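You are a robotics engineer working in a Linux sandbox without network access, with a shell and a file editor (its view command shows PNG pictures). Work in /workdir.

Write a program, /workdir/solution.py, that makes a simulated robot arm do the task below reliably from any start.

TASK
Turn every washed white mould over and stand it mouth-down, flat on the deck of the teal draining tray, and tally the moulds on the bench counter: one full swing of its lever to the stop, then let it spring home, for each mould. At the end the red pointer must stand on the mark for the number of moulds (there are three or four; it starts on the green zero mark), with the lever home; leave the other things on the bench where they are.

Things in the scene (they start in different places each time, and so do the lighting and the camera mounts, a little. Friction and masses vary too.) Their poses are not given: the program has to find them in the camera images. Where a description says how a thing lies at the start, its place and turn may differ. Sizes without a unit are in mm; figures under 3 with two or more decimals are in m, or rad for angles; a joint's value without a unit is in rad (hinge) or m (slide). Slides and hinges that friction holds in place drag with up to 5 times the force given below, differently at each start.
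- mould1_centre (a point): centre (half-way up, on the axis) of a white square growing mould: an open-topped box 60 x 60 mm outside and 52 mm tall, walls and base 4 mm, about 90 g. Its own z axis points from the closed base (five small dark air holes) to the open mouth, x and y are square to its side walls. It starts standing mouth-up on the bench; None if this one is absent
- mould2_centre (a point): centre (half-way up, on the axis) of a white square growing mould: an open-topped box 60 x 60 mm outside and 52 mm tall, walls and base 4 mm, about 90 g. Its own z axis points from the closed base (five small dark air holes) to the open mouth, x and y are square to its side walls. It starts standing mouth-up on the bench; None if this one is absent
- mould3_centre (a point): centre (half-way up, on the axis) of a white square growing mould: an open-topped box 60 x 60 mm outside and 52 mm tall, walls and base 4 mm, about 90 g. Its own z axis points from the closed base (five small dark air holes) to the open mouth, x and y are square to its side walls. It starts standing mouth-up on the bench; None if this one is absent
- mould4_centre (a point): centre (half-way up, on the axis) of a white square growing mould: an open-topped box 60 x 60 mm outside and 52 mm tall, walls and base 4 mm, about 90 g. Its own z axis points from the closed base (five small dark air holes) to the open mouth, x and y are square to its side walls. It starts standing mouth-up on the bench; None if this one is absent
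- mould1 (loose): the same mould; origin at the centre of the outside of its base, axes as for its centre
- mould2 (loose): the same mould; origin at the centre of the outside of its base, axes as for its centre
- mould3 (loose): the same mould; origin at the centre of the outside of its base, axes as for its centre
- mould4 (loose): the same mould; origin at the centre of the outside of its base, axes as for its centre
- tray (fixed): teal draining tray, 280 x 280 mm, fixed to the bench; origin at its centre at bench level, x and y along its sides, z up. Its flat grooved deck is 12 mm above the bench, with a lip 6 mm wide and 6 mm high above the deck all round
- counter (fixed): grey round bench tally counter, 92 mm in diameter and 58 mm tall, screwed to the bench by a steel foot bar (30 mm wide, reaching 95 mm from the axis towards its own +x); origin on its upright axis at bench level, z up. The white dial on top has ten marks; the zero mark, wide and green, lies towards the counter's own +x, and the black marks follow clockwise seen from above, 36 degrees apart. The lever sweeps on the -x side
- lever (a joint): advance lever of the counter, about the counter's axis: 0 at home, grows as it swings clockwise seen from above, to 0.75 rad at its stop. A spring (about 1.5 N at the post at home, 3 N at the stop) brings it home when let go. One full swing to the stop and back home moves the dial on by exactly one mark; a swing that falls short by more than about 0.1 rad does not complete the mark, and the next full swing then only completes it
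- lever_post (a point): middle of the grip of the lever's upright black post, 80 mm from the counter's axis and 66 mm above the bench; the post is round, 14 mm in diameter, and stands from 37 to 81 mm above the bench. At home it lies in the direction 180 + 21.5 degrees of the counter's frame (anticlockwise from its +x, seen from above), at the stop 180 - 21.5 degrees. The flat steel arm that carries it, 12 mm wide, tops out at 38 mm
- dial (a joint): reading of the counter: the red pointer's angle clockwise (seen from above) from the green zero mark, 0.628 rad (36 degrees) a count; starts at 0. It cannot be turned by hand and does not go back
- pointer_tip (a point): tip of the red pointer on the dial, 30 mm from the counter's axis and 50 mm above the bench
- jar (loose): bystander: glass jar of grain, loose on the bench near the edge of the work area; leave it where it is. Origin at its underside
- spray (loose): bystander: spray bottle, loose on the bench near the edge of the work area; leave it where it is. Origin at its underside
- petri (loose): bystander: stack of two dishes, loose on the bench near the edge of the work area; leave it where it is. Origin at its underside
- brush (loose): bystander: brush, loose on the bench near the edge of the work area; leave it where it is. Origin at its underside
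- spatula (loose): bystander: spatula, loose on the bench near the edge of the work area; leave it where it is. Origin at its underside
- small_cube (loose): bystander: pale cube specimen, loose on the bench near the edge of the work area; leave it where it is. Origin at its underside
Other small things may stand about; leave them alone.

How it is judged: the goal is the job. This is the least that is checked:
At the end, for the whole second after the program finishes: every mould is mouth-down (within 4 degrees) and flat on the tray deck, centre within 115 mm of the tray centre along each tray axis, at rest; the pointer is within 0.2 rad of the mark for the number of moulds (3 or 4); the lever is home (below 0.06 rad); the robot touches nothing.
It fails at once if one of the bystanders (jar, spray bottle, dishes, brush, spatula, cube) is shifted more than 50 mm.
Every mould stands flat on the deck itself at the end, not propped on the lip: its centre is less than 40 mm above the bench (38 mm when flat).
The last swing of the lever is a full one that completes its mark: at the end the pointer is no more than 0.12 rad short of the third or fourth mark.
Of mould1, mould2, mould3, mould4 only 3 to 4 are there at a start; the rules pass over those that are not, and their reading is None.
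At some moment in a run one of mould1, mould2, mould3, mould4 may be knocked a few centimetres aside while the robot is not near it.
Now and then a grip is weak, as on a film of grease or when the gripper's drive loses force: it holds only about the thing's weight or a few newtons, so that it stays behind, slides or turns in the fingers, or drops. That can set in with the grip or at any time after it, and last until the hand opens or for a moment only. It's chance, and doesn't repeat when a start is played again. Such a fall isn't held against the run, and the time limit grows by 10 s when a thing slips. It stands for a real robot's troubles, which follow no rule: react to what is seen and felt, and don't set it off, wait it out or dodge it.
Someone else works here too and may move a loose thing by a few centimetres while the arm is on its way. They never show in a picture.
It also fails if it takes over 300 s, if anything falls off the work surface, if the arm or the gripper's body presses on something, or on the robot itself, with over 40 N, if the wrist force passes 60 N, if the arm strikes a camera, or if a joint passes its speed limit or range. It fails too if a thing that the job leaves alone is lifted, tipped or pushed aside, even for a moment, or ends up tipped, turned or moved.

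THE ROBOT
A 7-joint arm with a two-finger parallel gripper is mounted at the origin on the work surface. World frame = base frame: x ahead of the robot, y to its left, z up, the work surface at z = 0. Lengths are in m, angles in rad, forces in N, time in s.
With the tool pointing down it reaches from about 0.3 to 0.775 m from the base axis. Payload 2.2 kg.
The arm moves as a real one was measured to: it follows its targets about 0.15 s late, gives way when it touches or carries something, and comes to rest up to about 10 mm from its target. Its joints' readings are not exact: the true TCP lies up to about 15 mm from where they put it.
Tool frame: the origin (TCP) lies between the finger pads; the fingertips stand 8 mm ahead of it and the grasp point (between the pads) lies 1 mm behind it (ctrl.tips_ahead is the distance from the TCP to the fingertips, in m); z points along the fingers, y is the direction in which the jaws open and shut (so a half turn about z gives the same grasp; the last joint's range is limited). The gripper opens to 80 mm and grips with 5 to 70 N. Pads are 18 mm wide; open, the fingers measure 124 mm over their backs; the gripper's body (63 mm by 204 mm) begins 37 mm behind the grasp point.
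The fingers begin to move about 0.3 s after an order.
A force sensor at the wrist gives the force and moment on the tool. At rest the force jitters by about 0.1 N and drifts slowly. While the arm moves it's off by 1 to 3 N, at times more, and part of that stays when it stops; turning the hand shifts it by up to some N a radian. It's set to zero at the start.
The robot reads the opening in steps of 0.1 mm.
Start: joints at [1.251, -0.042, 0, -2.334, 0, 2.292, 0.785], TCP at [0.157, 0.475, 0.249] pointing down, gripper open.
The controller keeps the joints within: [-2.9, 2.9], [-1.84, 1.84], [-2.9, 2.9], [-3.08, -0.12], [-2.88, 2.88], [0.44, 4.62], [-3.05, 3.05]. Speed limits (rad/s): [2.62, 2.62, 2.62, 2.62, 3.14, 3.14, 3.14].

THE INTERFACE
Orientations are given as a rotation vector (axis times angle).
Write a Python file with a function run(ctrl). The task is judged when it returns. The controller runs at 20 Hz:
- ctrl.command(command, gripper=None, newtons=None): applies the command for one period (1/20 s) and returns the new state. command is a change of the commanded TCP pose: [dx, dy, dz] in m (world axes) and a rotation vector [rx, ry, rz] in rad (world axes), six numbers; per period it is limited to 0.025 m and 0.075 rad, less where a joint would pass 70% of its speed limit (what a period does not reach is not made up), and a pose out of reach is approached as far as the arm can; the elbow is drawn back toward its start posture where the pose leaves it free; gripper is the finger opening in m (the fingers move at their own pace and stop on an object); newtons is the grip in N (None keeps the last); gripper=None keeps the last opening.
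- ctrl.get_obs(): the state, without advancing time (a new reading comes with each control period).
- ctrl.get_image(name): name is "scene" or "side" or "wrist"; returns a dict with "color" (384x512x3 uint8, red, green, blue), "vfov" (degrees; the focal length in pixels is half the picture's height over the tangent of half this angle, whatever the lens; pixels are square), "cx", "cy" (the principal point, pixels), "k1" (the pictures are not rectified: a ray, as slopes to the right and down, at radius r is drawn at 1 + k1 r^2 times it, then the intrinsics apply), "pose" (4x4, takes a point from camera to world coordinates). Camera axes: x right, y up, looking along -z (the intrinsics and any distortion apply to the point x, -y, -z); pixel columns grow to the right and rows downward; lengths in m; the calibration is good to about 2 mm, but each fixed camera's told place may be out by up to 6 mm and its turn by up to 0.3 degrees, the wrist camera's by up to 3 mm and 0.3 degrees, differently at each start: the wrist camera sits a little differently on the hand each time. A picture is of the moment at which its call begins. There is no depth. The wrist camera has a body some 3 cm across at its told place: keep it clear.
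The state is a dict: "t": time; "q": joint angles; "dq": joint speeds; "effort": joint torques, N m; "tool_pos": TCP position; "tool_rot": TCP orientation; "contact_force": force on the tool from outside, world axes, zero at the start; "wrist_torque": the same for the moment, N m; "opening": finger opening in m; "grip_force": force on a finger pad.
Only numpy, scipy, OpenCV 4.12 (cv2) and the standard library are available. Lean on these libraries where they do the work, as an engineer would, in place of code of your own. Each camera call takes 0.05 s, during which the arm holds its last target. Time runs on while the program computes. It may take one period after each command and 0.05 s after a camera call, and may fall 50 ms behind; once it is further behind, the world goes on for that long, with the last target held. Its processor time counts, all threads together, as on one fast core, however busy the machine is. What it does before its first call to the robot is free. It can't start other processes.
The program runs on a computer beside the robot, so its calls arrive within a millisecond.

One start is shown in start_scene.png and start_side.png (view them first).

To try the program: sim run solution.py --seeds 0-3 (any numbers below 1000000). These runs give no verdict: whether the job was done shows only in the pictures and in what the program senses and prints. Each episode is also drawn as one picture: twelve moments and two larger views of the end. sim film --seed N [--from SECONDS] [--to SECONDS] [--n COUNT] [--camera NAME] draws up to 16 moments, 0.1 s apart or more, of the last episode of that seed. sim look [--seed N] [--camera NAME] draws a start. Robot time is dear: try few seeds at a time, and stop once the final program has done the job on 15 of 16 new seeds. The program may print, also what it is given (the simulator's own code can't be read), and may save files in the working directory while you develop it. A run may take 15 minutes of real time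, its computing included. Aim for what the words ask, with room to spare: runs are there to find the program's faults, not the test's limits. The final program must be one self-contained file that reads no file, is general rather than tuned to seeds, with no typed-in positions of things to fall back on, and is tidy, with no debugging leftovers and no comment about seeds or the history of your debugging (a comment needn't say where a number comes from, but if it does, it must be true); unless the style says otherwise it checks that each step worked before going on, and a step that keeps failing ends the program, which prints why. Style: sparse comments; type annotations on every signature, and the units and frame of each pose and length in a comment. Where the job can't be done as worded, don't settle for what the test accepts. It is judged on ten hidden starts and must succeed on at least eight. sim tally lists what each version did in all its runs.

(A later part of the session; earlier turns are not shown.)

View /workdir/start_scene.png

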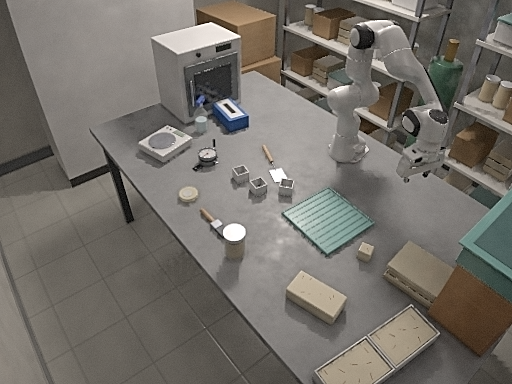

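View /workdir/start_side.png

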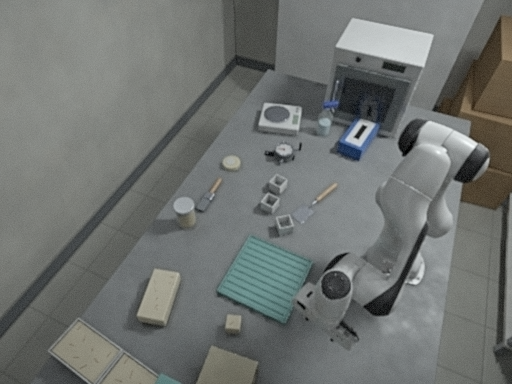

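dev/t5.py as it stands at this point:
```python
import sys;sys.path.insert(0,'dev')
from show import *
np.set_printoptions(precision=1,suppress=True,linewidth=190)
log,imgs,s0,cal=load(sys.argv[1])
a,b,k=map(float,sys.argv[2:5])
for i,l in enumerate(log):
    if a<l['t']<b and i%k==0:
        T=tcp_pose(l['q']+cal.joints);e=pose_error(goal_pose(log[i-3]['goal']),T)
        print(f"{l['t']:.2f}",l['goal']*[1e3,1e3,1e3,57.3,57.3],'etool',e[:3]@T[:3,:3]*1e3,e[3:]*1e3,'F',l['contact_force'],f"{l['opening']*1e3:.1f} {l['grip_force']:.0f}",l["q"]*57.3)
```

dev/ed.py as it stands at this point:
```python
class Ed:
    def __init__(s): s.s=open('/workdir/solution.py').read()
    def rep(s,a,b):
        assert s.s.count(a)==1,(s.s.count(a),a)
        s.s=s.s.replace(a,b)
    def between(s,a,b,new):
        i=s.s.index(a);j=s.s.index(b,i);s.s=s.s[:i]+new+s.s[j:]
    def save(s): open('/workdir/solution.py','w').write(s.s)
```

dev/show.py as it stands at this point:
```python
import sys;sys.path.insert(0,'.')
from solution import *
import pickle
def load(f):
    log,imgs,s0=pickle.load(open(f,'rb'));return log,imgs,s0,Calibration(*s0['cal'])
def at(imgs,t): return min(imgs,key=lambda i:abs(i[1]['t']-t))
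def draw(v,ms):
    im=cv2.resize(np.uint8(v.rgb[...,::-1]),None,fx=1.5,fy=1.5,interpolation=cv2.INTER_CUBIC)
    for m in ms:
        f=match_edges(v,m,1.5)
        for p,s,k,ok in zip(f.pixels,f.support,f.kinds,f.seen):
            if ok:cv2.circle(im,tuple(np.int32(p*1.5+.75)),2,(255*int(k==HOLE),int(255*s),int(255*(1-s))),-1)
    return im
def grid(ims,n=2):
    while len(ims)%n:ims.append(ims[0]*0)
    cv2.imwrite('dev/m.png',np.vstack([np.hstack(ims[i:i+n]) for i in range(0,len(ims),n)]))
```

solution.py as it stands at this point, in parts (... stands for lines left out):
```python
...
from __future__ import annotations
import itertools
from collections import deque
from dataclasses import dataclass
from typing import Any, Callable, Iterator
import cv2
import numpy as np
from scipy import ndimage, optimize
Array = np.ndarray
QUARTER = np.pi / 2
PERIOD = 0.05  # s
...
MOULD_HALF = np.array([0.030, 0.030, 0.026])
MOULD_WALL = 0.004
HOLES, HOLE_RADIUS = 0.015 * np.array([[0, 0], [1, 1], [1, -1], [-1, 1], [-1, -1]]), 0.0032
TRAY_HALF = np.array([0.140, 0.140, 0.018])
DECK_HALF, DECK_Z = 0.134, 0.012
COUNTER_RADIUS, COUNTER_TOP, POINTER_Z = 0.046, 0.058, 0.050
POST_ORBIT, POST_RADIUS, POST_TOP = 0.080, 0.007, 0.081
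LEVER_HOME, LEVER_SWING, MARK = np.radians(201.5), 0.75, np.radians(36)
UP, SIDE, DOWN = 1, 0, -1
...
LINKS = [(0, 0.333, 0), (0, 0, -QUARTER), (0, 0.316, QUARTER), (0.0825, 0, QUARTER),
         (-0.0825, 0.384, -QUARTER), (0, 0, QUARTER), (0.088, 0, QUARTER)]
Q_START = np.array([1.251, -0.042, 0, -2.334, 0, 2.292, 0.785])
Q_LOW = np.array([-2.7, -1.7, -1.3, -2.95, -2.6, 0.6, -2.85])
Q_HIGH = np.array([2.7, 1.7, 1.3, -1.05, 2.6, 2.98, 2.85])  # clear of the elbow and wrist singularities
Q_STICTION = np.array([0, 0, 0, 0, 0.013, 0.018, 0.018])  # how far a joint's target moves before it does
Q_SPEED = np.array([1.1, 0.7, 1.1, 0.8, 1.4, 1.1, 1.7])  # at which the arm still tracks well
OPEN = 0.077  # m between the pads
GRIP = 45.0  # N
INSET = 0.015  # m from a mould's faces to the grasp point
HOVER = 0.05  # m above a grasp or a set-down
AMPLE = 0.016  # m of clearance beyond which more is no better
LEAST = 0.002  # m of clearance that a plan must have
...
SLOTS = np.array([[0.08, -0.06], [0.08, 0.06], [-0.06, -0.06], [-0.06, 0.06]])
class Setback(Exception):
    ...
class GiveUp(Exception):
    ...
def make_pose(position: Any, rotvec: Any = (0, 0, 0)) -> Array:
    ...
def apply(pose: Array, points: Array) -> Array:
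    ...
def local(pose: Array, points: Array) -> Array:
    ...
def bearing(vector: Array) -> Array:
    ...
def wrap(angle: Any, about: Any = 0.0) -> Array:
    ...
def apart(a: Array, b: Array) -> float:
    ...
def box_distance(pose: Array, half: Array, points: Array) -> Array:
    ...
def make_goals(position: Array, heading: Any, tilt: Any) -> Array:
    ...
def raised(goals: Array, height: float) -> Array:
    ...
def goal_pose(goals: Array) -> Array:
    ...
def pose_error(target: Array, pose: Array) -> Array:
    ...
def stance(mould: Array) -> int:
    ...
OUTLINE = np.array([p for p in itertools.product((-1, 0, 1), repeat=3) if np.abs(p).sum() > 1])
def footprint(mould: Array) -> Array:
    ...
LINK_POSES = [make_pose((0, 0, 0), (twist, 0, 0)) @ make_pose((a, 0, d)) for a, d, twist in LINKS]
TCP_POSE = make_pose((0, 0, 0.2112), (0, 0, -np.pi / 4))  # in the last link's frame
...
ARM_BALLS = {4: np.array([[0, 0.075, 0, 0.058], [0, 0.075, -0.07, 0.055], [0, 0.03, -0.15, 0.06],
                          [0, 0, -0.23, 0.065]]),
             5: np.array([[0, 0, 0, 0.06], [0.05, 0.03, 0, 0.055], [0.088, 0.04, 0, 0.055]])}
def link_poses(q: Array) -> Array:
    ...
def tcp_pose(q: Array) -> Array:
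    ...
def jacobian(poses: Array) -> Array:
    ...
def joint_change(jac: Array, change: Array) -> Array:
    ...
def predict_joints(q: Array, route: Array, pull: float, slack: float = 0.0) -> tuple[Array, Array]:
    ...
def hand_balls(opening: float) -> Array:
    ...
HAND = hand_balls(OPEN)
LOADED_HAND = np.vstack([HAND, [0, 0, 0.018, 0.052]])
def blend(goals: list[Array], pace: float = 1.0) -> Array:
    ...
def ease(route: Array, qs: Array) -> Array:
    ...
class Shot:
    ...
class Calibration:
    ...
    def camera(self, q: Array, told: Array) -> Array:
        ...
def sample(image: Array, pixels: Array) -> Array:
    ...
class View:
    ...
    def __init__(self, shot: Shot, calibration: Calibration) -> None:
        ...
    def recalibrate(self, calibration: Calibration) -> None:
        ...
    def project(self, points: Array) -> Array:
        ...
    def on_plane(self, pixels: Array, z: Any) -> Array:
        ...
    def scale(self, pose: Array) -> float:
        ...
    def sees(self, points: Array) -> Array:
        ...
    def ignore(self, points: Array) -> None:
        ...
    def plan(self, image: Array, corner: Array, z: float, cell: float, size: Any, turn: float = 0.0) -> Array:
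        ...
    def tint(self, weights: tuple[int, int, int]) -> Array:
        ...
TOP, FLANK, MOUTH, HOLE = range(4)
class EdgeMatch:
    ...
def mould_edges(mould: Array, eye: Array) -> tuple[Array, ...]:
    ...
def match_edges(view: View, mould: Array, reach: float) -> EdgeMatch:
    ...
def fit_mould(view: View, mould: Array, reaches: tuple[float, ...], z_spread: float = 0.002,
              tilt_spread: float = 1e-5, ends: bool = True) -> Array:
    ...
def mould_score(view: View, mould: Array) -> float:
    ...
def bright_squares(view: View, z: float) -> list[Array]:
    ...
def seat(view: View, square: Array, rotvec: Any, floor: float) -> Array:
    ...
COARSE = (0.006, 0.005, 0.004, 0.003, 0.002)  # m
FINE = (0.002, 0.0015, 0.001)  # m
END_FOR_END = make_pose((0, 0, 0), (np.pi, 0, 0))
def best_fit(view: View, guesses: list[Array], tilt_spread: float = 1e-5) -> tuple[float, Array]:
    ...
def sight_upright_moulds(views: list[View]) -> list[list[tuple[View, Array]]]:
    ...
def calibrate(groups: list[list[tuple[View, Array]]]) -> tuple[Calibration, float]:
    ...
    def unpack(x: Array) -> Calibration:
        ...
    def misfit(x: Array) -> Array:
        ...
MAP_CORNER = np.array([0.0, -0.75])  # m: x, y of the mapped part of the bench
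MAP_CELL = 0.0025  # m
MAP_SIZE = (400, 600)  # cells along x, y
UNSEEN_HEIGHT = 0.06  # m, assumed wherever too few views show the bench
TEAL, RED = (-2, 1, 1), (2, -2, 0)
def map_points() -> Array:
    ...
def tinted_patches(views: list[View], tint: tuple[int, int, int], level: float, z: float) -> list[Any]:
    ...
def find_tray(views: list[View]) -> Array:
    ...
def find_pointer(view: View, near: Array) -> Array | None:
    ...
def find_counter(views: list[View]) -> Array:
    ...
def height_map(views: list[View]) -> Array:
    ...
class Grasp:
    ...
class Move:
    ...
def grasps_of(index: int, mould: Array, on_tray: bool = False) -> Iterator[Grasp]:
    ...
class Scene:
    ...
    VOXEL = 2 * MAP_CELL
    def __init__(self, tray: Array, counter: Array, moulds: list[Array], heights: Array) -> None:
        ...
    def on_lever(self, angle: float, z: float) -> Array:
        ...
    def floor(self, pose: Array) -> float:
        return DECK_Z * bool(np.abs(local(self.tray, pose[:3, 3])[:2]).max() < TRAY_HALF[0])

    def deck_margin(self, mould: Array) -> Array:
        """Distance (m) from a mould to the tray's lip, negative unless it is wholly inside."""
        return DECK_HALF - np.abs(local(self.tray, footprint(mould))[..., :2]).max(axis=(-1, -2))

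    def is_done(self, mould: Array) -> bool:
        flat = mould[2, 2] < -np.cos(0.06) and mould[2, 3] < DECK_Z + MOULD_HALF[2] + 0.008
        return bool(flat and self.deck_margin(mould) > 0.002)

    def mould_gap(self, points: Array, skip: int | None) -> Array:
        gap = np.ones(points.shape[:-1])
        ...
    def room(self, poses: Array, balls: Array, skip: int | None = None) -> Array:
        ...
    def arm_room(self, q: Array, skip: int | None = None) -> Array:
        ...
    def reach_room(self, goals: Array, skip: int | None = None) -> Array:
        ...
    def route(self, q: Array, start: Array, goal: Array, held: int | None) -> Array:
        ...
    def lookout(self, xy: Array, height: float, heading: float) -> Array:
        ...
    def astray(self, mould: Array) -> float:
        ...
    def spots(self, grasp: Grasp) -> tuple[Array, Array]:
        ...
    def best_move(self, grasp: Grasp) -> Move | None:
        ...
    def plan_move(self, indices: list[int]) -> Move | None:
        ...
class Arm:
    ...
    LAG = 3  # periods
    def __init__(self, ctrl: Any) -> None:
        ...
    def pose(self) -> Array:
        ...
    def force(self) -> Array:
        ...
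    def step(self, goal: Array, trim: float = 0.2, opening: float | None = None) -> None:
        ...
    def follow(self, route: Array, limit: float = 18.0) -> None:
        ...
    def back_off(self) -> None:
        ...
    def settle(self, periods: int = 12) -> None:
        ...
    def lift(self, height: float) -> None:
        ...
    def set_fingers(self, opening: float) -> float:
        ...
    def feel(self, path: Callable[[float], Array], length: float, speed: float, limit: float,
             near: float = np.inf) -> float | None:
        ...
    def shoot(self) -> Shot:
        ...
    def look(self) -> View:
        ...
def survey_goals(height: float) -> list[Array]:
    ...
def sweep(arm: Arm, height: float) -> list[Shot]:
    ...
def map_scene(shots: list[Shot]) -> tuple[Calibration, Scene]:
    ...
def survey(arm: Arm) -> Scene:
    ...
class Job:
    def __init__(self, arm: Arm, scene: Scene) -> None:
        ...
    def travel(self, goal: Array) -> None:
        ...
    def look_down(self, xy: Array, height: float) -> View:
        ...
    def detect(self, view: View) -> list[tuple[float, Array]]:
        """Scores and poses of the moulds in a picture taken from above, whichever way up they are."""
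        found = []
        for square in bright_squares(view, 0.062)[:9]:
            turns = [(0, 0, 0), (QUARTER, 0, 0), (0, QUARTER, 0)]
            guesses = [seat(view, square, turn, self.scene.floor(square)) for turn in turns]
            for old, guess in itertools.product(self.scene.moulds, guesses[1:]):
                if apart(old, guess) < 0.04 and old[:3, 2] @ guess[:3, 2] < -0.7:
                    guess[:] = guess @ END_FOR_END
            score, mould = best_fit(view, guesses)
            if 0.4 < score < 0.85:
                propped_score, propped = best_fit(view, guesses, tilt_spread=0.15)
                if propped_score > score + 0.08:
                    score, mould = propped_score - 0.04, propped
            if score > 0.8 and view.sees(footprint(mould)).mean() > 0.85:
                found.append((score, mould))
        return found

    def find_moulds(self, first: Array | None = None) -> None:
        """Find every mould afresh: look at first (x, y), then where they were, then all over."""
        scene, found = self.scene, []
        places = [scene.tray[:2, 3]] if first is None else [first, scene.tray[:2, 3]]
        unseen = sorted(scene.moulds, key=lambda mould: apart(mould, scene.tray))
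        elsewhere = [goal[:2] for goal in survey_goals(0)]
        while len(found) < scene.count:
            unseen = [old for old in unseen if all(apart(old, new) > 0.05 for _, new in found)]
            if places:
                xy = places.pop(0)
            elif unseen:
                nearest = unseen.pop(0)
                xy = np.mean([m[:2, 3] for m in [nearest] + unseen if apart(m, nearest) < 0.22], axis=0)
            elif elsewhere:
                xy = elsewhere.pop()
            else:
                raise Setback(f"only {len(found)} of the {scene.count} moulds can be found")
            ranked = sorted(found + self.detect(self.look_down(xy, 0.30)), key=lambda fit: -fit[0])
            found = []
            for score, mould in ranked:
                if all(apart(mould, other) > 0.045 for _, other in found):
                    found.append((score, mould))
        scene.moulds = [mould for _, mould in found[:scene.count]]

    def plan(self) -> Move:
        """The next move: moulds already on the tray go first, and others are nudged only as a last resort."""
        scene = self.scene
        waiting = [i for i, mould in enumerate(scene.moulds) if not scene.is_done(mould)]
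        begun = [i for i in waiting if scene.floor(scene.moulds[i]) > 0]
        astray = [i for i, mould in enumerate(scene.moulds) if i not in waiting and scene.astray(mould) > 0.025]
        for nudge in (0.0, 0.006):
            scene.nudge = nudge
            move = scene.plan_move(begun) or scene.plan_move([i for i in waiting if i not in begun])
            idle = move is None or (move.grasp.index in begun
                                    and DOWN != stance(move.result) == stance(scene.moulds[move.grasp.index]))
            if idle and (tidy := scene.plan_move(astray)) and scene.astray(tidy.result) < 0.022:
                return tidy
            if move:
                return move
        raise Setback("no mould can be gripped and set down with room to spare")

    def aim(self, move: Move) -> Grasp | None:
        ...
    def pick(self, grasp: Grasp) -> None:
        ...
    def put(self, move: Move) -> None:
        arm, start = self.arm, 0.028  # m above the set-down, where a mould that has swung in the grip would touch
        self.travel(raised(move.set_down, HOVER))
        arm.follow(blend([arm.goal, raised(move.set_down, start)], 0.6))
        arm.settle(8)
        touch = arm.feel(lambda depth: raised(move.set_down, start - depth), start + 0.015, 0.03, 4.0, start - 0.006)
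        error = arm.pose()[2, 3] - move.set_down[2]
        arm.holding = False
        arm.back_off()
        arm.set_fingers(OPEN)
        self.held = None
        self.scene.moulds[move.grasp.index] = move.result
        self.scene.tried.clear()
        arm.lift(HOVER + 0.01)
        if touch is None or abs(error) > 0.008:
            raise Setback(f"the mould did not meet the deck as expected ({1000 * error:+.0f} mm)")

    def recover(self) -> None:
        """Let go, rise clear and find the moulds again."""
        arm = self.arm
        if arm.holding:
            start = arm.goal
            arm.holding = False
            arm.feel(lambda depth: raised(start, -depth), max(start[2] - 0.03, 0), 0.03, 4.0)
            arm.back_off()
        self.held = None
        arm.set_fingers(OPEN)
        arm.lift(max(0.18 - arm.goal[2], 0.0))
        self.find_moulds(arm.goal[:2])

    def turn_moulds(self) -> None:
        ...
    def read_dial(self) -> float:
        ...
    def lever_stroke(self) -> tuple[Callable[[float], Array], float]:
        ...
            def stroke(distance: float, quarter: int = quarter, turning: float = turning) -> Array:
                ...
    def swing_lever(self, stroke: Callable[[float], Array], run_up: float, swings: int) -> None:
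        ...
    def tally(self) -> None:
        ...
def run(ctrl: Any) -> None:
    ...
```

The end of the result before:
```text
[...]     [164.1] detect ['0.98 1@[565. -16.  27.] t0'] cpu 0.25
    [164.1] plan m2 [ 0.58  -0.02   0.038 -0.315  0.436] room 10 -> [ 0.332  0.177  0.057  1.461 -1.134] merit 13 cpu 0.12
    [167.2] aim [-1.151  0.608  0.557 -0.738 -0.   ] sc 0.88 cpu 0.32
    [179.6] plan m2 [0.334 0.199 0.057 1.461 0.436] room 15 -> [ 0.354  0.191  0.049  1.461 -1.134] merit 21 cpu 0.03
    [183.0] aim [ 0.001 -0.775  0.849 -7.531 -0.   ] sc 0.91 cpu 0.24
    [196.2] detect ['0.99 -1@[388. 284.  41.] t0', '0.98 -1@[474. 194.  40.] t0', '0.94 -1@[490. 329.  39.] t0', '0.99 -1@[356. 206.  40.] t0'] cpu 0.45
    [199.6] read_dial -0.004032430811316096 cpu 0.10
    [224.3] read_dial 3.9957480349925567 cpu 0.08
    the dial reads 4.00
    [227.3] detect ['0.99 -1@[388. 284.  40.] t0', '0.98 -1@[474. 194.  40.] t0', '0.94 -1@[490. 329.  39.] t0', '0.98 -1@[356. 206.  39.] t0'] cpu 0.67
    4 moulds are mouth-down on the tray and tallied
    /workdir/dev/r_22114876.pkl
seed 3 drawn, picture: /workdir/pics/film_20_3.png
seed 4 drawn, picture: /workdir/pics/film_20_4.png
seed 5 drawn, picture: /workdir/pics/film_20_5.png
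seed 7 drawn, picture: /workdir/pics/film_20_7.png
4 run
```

```bash
cd /workdir; python3 dev/t5.py dev/r_22116384.pkl 29.2 31.5 2 | cut -c1-150; python3 - <<'E'
import sys;sys.path.insert(0,'dev')
from ed import Ed
e=Ed()
e.rep('''    def is_done(''','''    def could_hold(self, mould: Array) -> bool:
        """Whether a mould could rest in this pose: neither sunk into the bench nor inside another thing."""
        lowest = footprint(mould)[:, 2].min()
        cells = np.argwhere(self.heights > lowest + 0.03) * self.VOXEL + MAP_CORNER
        return bool(lowest > -0.005 and (np.linalg.norm(cells - mould[:2, 3], axis=1) < 0.025).sum() < 8)

    def is_done(''')
e.rep("if score > 0.8 and view.sees(footprint(mould)).mean() > 0.85:","if score > 0.8 and view.sees(footprint(mould)).mean() > 0.85 and self.scene.could_hold(mould):")
e.between("    def find_moulds(","    def plan(self) -> Move",'''    def find_moulds(self, first: Array | None = None) -> None:
        """Find every mould afresh: look at first (x, y) and the tray, then where they were, then all over."""
        scene, found, viewed = self.scene, [], []
        places = [scene.tray[:2, 3]] if first is None else [first, scene.tray[:2, 3]]
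        unseen = sorted(scene.moulds, key=lambda mould: apart(mould, scene.tray))
        elsewhere = [radius * np.array([np.cos(turn), np.sin(turn)])
                     for radius in (0.44, 0.65) for turn in (-0.55, -0.2, 0.15, 0.5, 0.85)]
        while sum(score > 0.88 for score, _ in found) < scene.count:
            unseen = [old for old in unseen if all(apart(old, new) > 0.05 for _, new in found)]
            if places:
                xy = places.pop(0)
            elif unseen:
                nearest = unseen.pop(0)
                xy = np.mean([m[:2, 3] for m in [nearest] + unseen if apart(m, nearest) < 0.22], axis=0)
            elif len(found) >= scene.count:
                break
            elif elsewhere:
                xy = elsewhere.pop(np.linalg.norm(np.array(elsewhere) - self.arm.goal[:2], axis=1).argmin())
            else:
                raise Setback(f"only {len(found)} of the {scene.count} moulds can be found")
            if any(np.hypot(*(xy - other)) < 0.04 for other in viewed):
                continue
            viewed.append(xy)
            ranked = sorted(found + self.detect(self.look_down(xy, 0.30)), key=lambda fit: -fit[0])
            found = []
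            for score, mould in ranked:
                if all(apart(mould, other) > 0.045 for _, other in found):
                    found.append((score, mould))
        scene.moulds = [mould for _, mould in found[:scene.count]]

''')
e.rep('''        self.held = None
        arm.set_fingers(OPEN)
        arm.lift(max(0.18''','''        if self.held is not None:
            self.scene.moulds[self.held][:2, 3] = arm.goal[:2]
            self.held = None
        arm.set_fingers(OPEN)
        arm.lift(max(0.18''')
e.save()
E
export OMP_NUM_THREADS=1; sed -i 's/<16.5/<18/' dev/t1.py; python3 dev/t1.py dev/r_22109909.pkl dev/r_22116384.pkl dev/r_22113938.pkl dev/r_22114876.pkl | grep -v '^0\.'
cat > dev/t8.py <<'E'
import sys;sys.path.insert(0,'dev')
from show import *
f=sys.argv[1];log,imgs,s0,cal=load(f);cal,sc=pickle.load(open(f.replace('.pkl','.scene'),'rb'));job=Job(None,sc)
bad=[]
for im,o in imgs:
    if o['tool_pos'][2]<.25:continue
    for s,m in job.detect(View(Shot(im,o['q']),cal)):
        if s<.88 or(o['t']<18 and stance(m)!=UP):bad.append(f"t{o['t']:.0f} {s:.2f} {stance(m)} {(m[:3,3]*1e3).round()}")
print(f,bad)
n=0
for r in(.44,.65):
  for t in(-.55,-.2,.15,.5,.85):
    for h in(-1,1.5,3):
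      a=sc.lookout(sc.tray[:2,3],.3,h);q=predict_joints(Q_START,np.vstack([blend([make_goals(np.array([.157,.475,.249]),1.251,0),a]),[a]*20]),.03)[0][-1]
      try:sc.route(q,a,sc.lookout(r*np.array([np.cos(t),np.sin(t)]),.3,a[3]),None)
      except Setback:print('no route',r,t,h)
E
for f in 22109909 22116384 22113938 22114876; do python3 dev/t8.py dev/r_$f.pkl & done; wait
```

View /workdir/dev/m.png

```text
29.28 [642.4 -91.4  38.8 -55.5  20. ] etool [ 0.5 -1.9 -3.2] [-1.4  0.5 -8. ] F [-0.  -0.2  0. ] 77.0 0 [-16.7  47.3   6.1 -88.7   9.4 121.4  81.6]
29.38 [642.4 -91.4  38.8 -55.5  20. ] etool [ 0.4 -1.1 -1.8] [-1.5  1.2 -7.4] F [0.2 0.6 0.2] 77.0 0 [-16.7  47.8   6.1 -88.3   9.4 121.6  81.6]
29.48 [642.4 -91.4  38.8 -55.5  20. ] etool [-0.  -0.3 -0.8] [-1.6  2.1 -7.3] F [0.6 0.8 0. ] 77.0 0 [-16.7  48.1   6.1 -88.    9.4 121.6  81.6]
29.58 [642.4 -91.4  38.8 -55.5  20. ] etool [-0.8  0.7 -0.5] [-1.4  4.1 -7.1] F [-0.   0.3 -0.1] 77.0 0 [-16.6  48.2   6.1 -87.7   9.4 121.6  81.6]
29.68 [642.4 -91.4  38.8 -55.5  20. ] etool [-1.2  1.2  0.1] [-1.   5.6 -7. ] F [0.4 0.4 0.1] 77.0 0 [-16.6  48.2   6.1 -87.6   9.4 121.6  81.6]
29.78 [642.4 -91.4  38.8 -55.5  20. ] etool [-1.3  1.3  0.3] [-0.9  6.1 -7. ] F [0.3 0.4 0.2] 77.0 0 [-16.6  48.2   6.1 -87.6   9.4 121.6  81.6]
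29.88 [642.4 -91.4  38.8 -55.5  20. ] etool [-1.3  1.3  0.3] [-0.9  6.1 -7. ] F [0.2 0.4 0.1] 74.9 0 [-16.6  48.2   6.1 -87.6   9.4 121.6  81.6]
29.98 [642.4 -91.4  38.8 -55.5  20. ] etool [-1.3  1.3  0.2] [-1.  6. -7.] F [ 0.1  0.4 -0.1] 66.1 0 [-16.6  48.2   6.1 -87.6   9.4 121.6  81.6]
30.08 [642.4 -91.4  38.8 -55.5  20. ] etool [-1.3  1.3  0.2] [-0.9  6.  -7.1] F [ 0.2  0.3 -0. ] 59.7 45 [-16.6  48.2   6.1 -87.6   9.4 121.6  81.6]
30.18 [642.4 -91.4  38.8 -55.5  20. ] etool [-1.3  1.3  0.2] [-0.9  6.  -7.1] F [ 0.3  0.4 -0. ] 59.7 45 [-16.6  48.2   6.1 -87.6   9.4 121.6  81.6]
30.28 [642.4 -91.4  39.4 -55.5  20. ] etool [-1.3  1.3  0.3] [-0.9  6.1 -7.1] F [0.1 0.3 0.7] 59.9 10 [-16.6  48.2   6.1 -87.6   9.4 121.6  81.6]
30.38 [642.4 -91.4  44.5 -55.5  20. ] etool [-1.3  1.4  0.3] [-0.9  6.1 -7.2] F [0.  0.2 0.3] 59.9 7 [-16.6  48.2   6.1 -87.6   9.4 121.6  81.6]
30.48 [642.4 -91.4  53.9 -55.5  20. ] etool [-1.4  1.2 -2.2] [-2.4  3.1 -8.2] F [ 0.5  1.1 -1.2] 59.9 7 [-16.6  48.2   6.1 -87.5   9.4 121.4  81.6]
30.58 [642.4 -91.4  66.5 -55.5  20. ] etool [-2.2  1.6 -5.9] [-4.  -2.6 -5.8] F [ 0.4  0.8 -1.6] 59.9 7 [-16.6  48.    6.1 -87.4   9.4 120.7  81.9]
30.68 [642.4 -91.4  80.7 -55.5  20. ] etool [-2.9  2.9 -4.8] [-3.2 -4.8 -0.2] F [-0.8  0.8 -1.4] 59.9 7 [-16.6  47.    6.1 -87.2   9.4 119.5  82.5]
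30.78 [642.4 -91.4  94.6 -55.5  20. ] etool [-2.   4.4  0.6] [-2.  -4.1  2.1] F [-0.3 -0.4  1.7] 49.6 0 [-16.6  45.2   6.1 -87.2   9.4 117.8  83. ]
30.88 [642.4 -91.4 106.5 -55.5  20. ] etool [-0.4  5.5  6.7] [-1.2 -3.6  2.4] F [0.4 0.1 2.1] 29.6 0 [-16.6  43.3   6.1 -87.2   9.4 116.   83.4]
30.98 [642.4 -91.4 106.5 -55.5  20. ] etool [0.8 5.6 8.6] [-0.6 -4.1  2.1] F [0.  0.7 1.5] 9.6 0 [-16.6  41.9   6.1 -87.3   9.4 114.7  83.7]
31.08 [642.4 -91.4 106.5 -55.5  20. ] etool [1.5 4.4 6.1] [-0.5 -6.8  1.9] F [0.8 0.8 0.7] 1.1 0 [-16.6  41.3   6.1 -87.8   9.4 114.4  83.8]
31.18 [642.4 -91.4 106.5 -55.5  20. ] etool [2.8 2.3 2.5] [ -2.1 -14.5   1.3] F [0.2 0.4 0.5] 2.7 0 [-16.6  41.3   6.1 -88.2   9.4 114.4  83.8]
31.28 [642.4 -91.4 106.5 -55.5  20. ] etool [3.4 1.2 0.6] [ -2.9 -18.4   1. ] F [ 0.4  0.4 -0.1] 11.3 0 [-16.6  41.3   6.1 -88.4   9.4 114.4  83.8]
31.38 [642.4 -91.4 106.5 -55.5  20. ] etool [3.5 1.2 0.5] [ -3.  -18.6   1. ] F [ 0.2  0.6 -0.1] 21.1 0 [-16.6  41.3   6.1 -88.4   9.4 114.4  83.8]
31.48 [642.4 -91.4 106.5 -55.5  20. ] etool [3.5 1.2 0.5] [ -3.  -18.6   1. ] F [ 0.5  0.4 -0. ] 31.1 0 [-16.6  41.3   6.1 -88.4   9.4 114.4  83.8]
sight_upright_moulds 4.35 [9, 10, 11, 10]; calibrate 0.05 0.11551185594512958; find_tray 0.29 ; find_counter 0.36 ; height_map 5.83 ; 
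 dev/r_22109909.pkl 12.03770136833191 [ 0.     7.083  4.501 -3.113 19.223 -4.478 -3.11 ] [-0.466  0.91  -0.47 ] [0.441 0.274] [ 0.597 -0.295] -0.13496193313501434
[ 0.529 -0.34   0.066  1.961  0.   ] [ 0.518 -0.272  0.066  1.086  0.   ]
sight_upright_moulds 3.82 [9, 11, 8, 11]; calibrate 0.08 0.13477908820487983; find_tray 0.28 ; find_counter 0.38 ; height_map 5.53 ; 
 dev/r_22116384.pkl 11.164935111999512 [ 0.     6.301  5.184 -3.889 18.972 -3.848 -0.306] [-0.289 -0.613  2.571] [0.424 0.36 ] [ 0.565 -0.318] 0.4896018682011403
[ 0.537 -0.394  0.066  2.585  0.   ] [ 0.488 -0.345  0.066  1.71   0.   ]
sight_upright_moulds 5.25 [10, 10, 10, 7]; calibrate 0.07 0.13746522358841062; find_tray 0.30 ; find_counter 0.40 ; height_map 6.14 ; 
 dev/r_22113938.pkl 13.263863801956177 [ 0.     6.581  4.336 -3.26  19.513 -4.345 -5.673] [-0.915  0.602  1.38 ] [0.514 0.312] [ 0.444 -0.441] -0.22669752939387014
[ 0.373 -0.48   0.066  1.869  0.   ] [ 0.369 -0.411  0.066  0.994  0.   ]
sight_upright_moulds 5.06 [9, 10, 8, 7]; calibrate 0.07 0.15133140090617303; find_tray 0.23 ; find_counter 0.40 ; height_map 5.10 ; 
 dev/r_22114876.pkl 11.806990385055542 [-0.     7.22   3.932 -2.826 19.648 -4.38  -0.062] [0.839 0.359 0.304] [0.422 0.259] [ 0.464 -0.402] 0.21385134311164142
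[ 0.415 -0.468  0.066  2.31   0.   ] [ 0.382 -0.407  0.066  1.435  0.   ]
True 257 [-0.472 -0.988 -0.793 -2.779 -0.431  1.861  0.099] [ 1.25   0.091  0.271 -1.893  0.401  2.537  1.435] [0.753 1.852 0.535 1.551 1.092 0.769 0.612]
dev/r_22116384.pkl ['t154 0.88 0 [464. 163.  30.]']
dev/r_22114876.pkl []
dev/r_22113938.pkl []
dev/r_22109909.pkl ['t16 0.93 0 [ 496. -191.   30.]']
```

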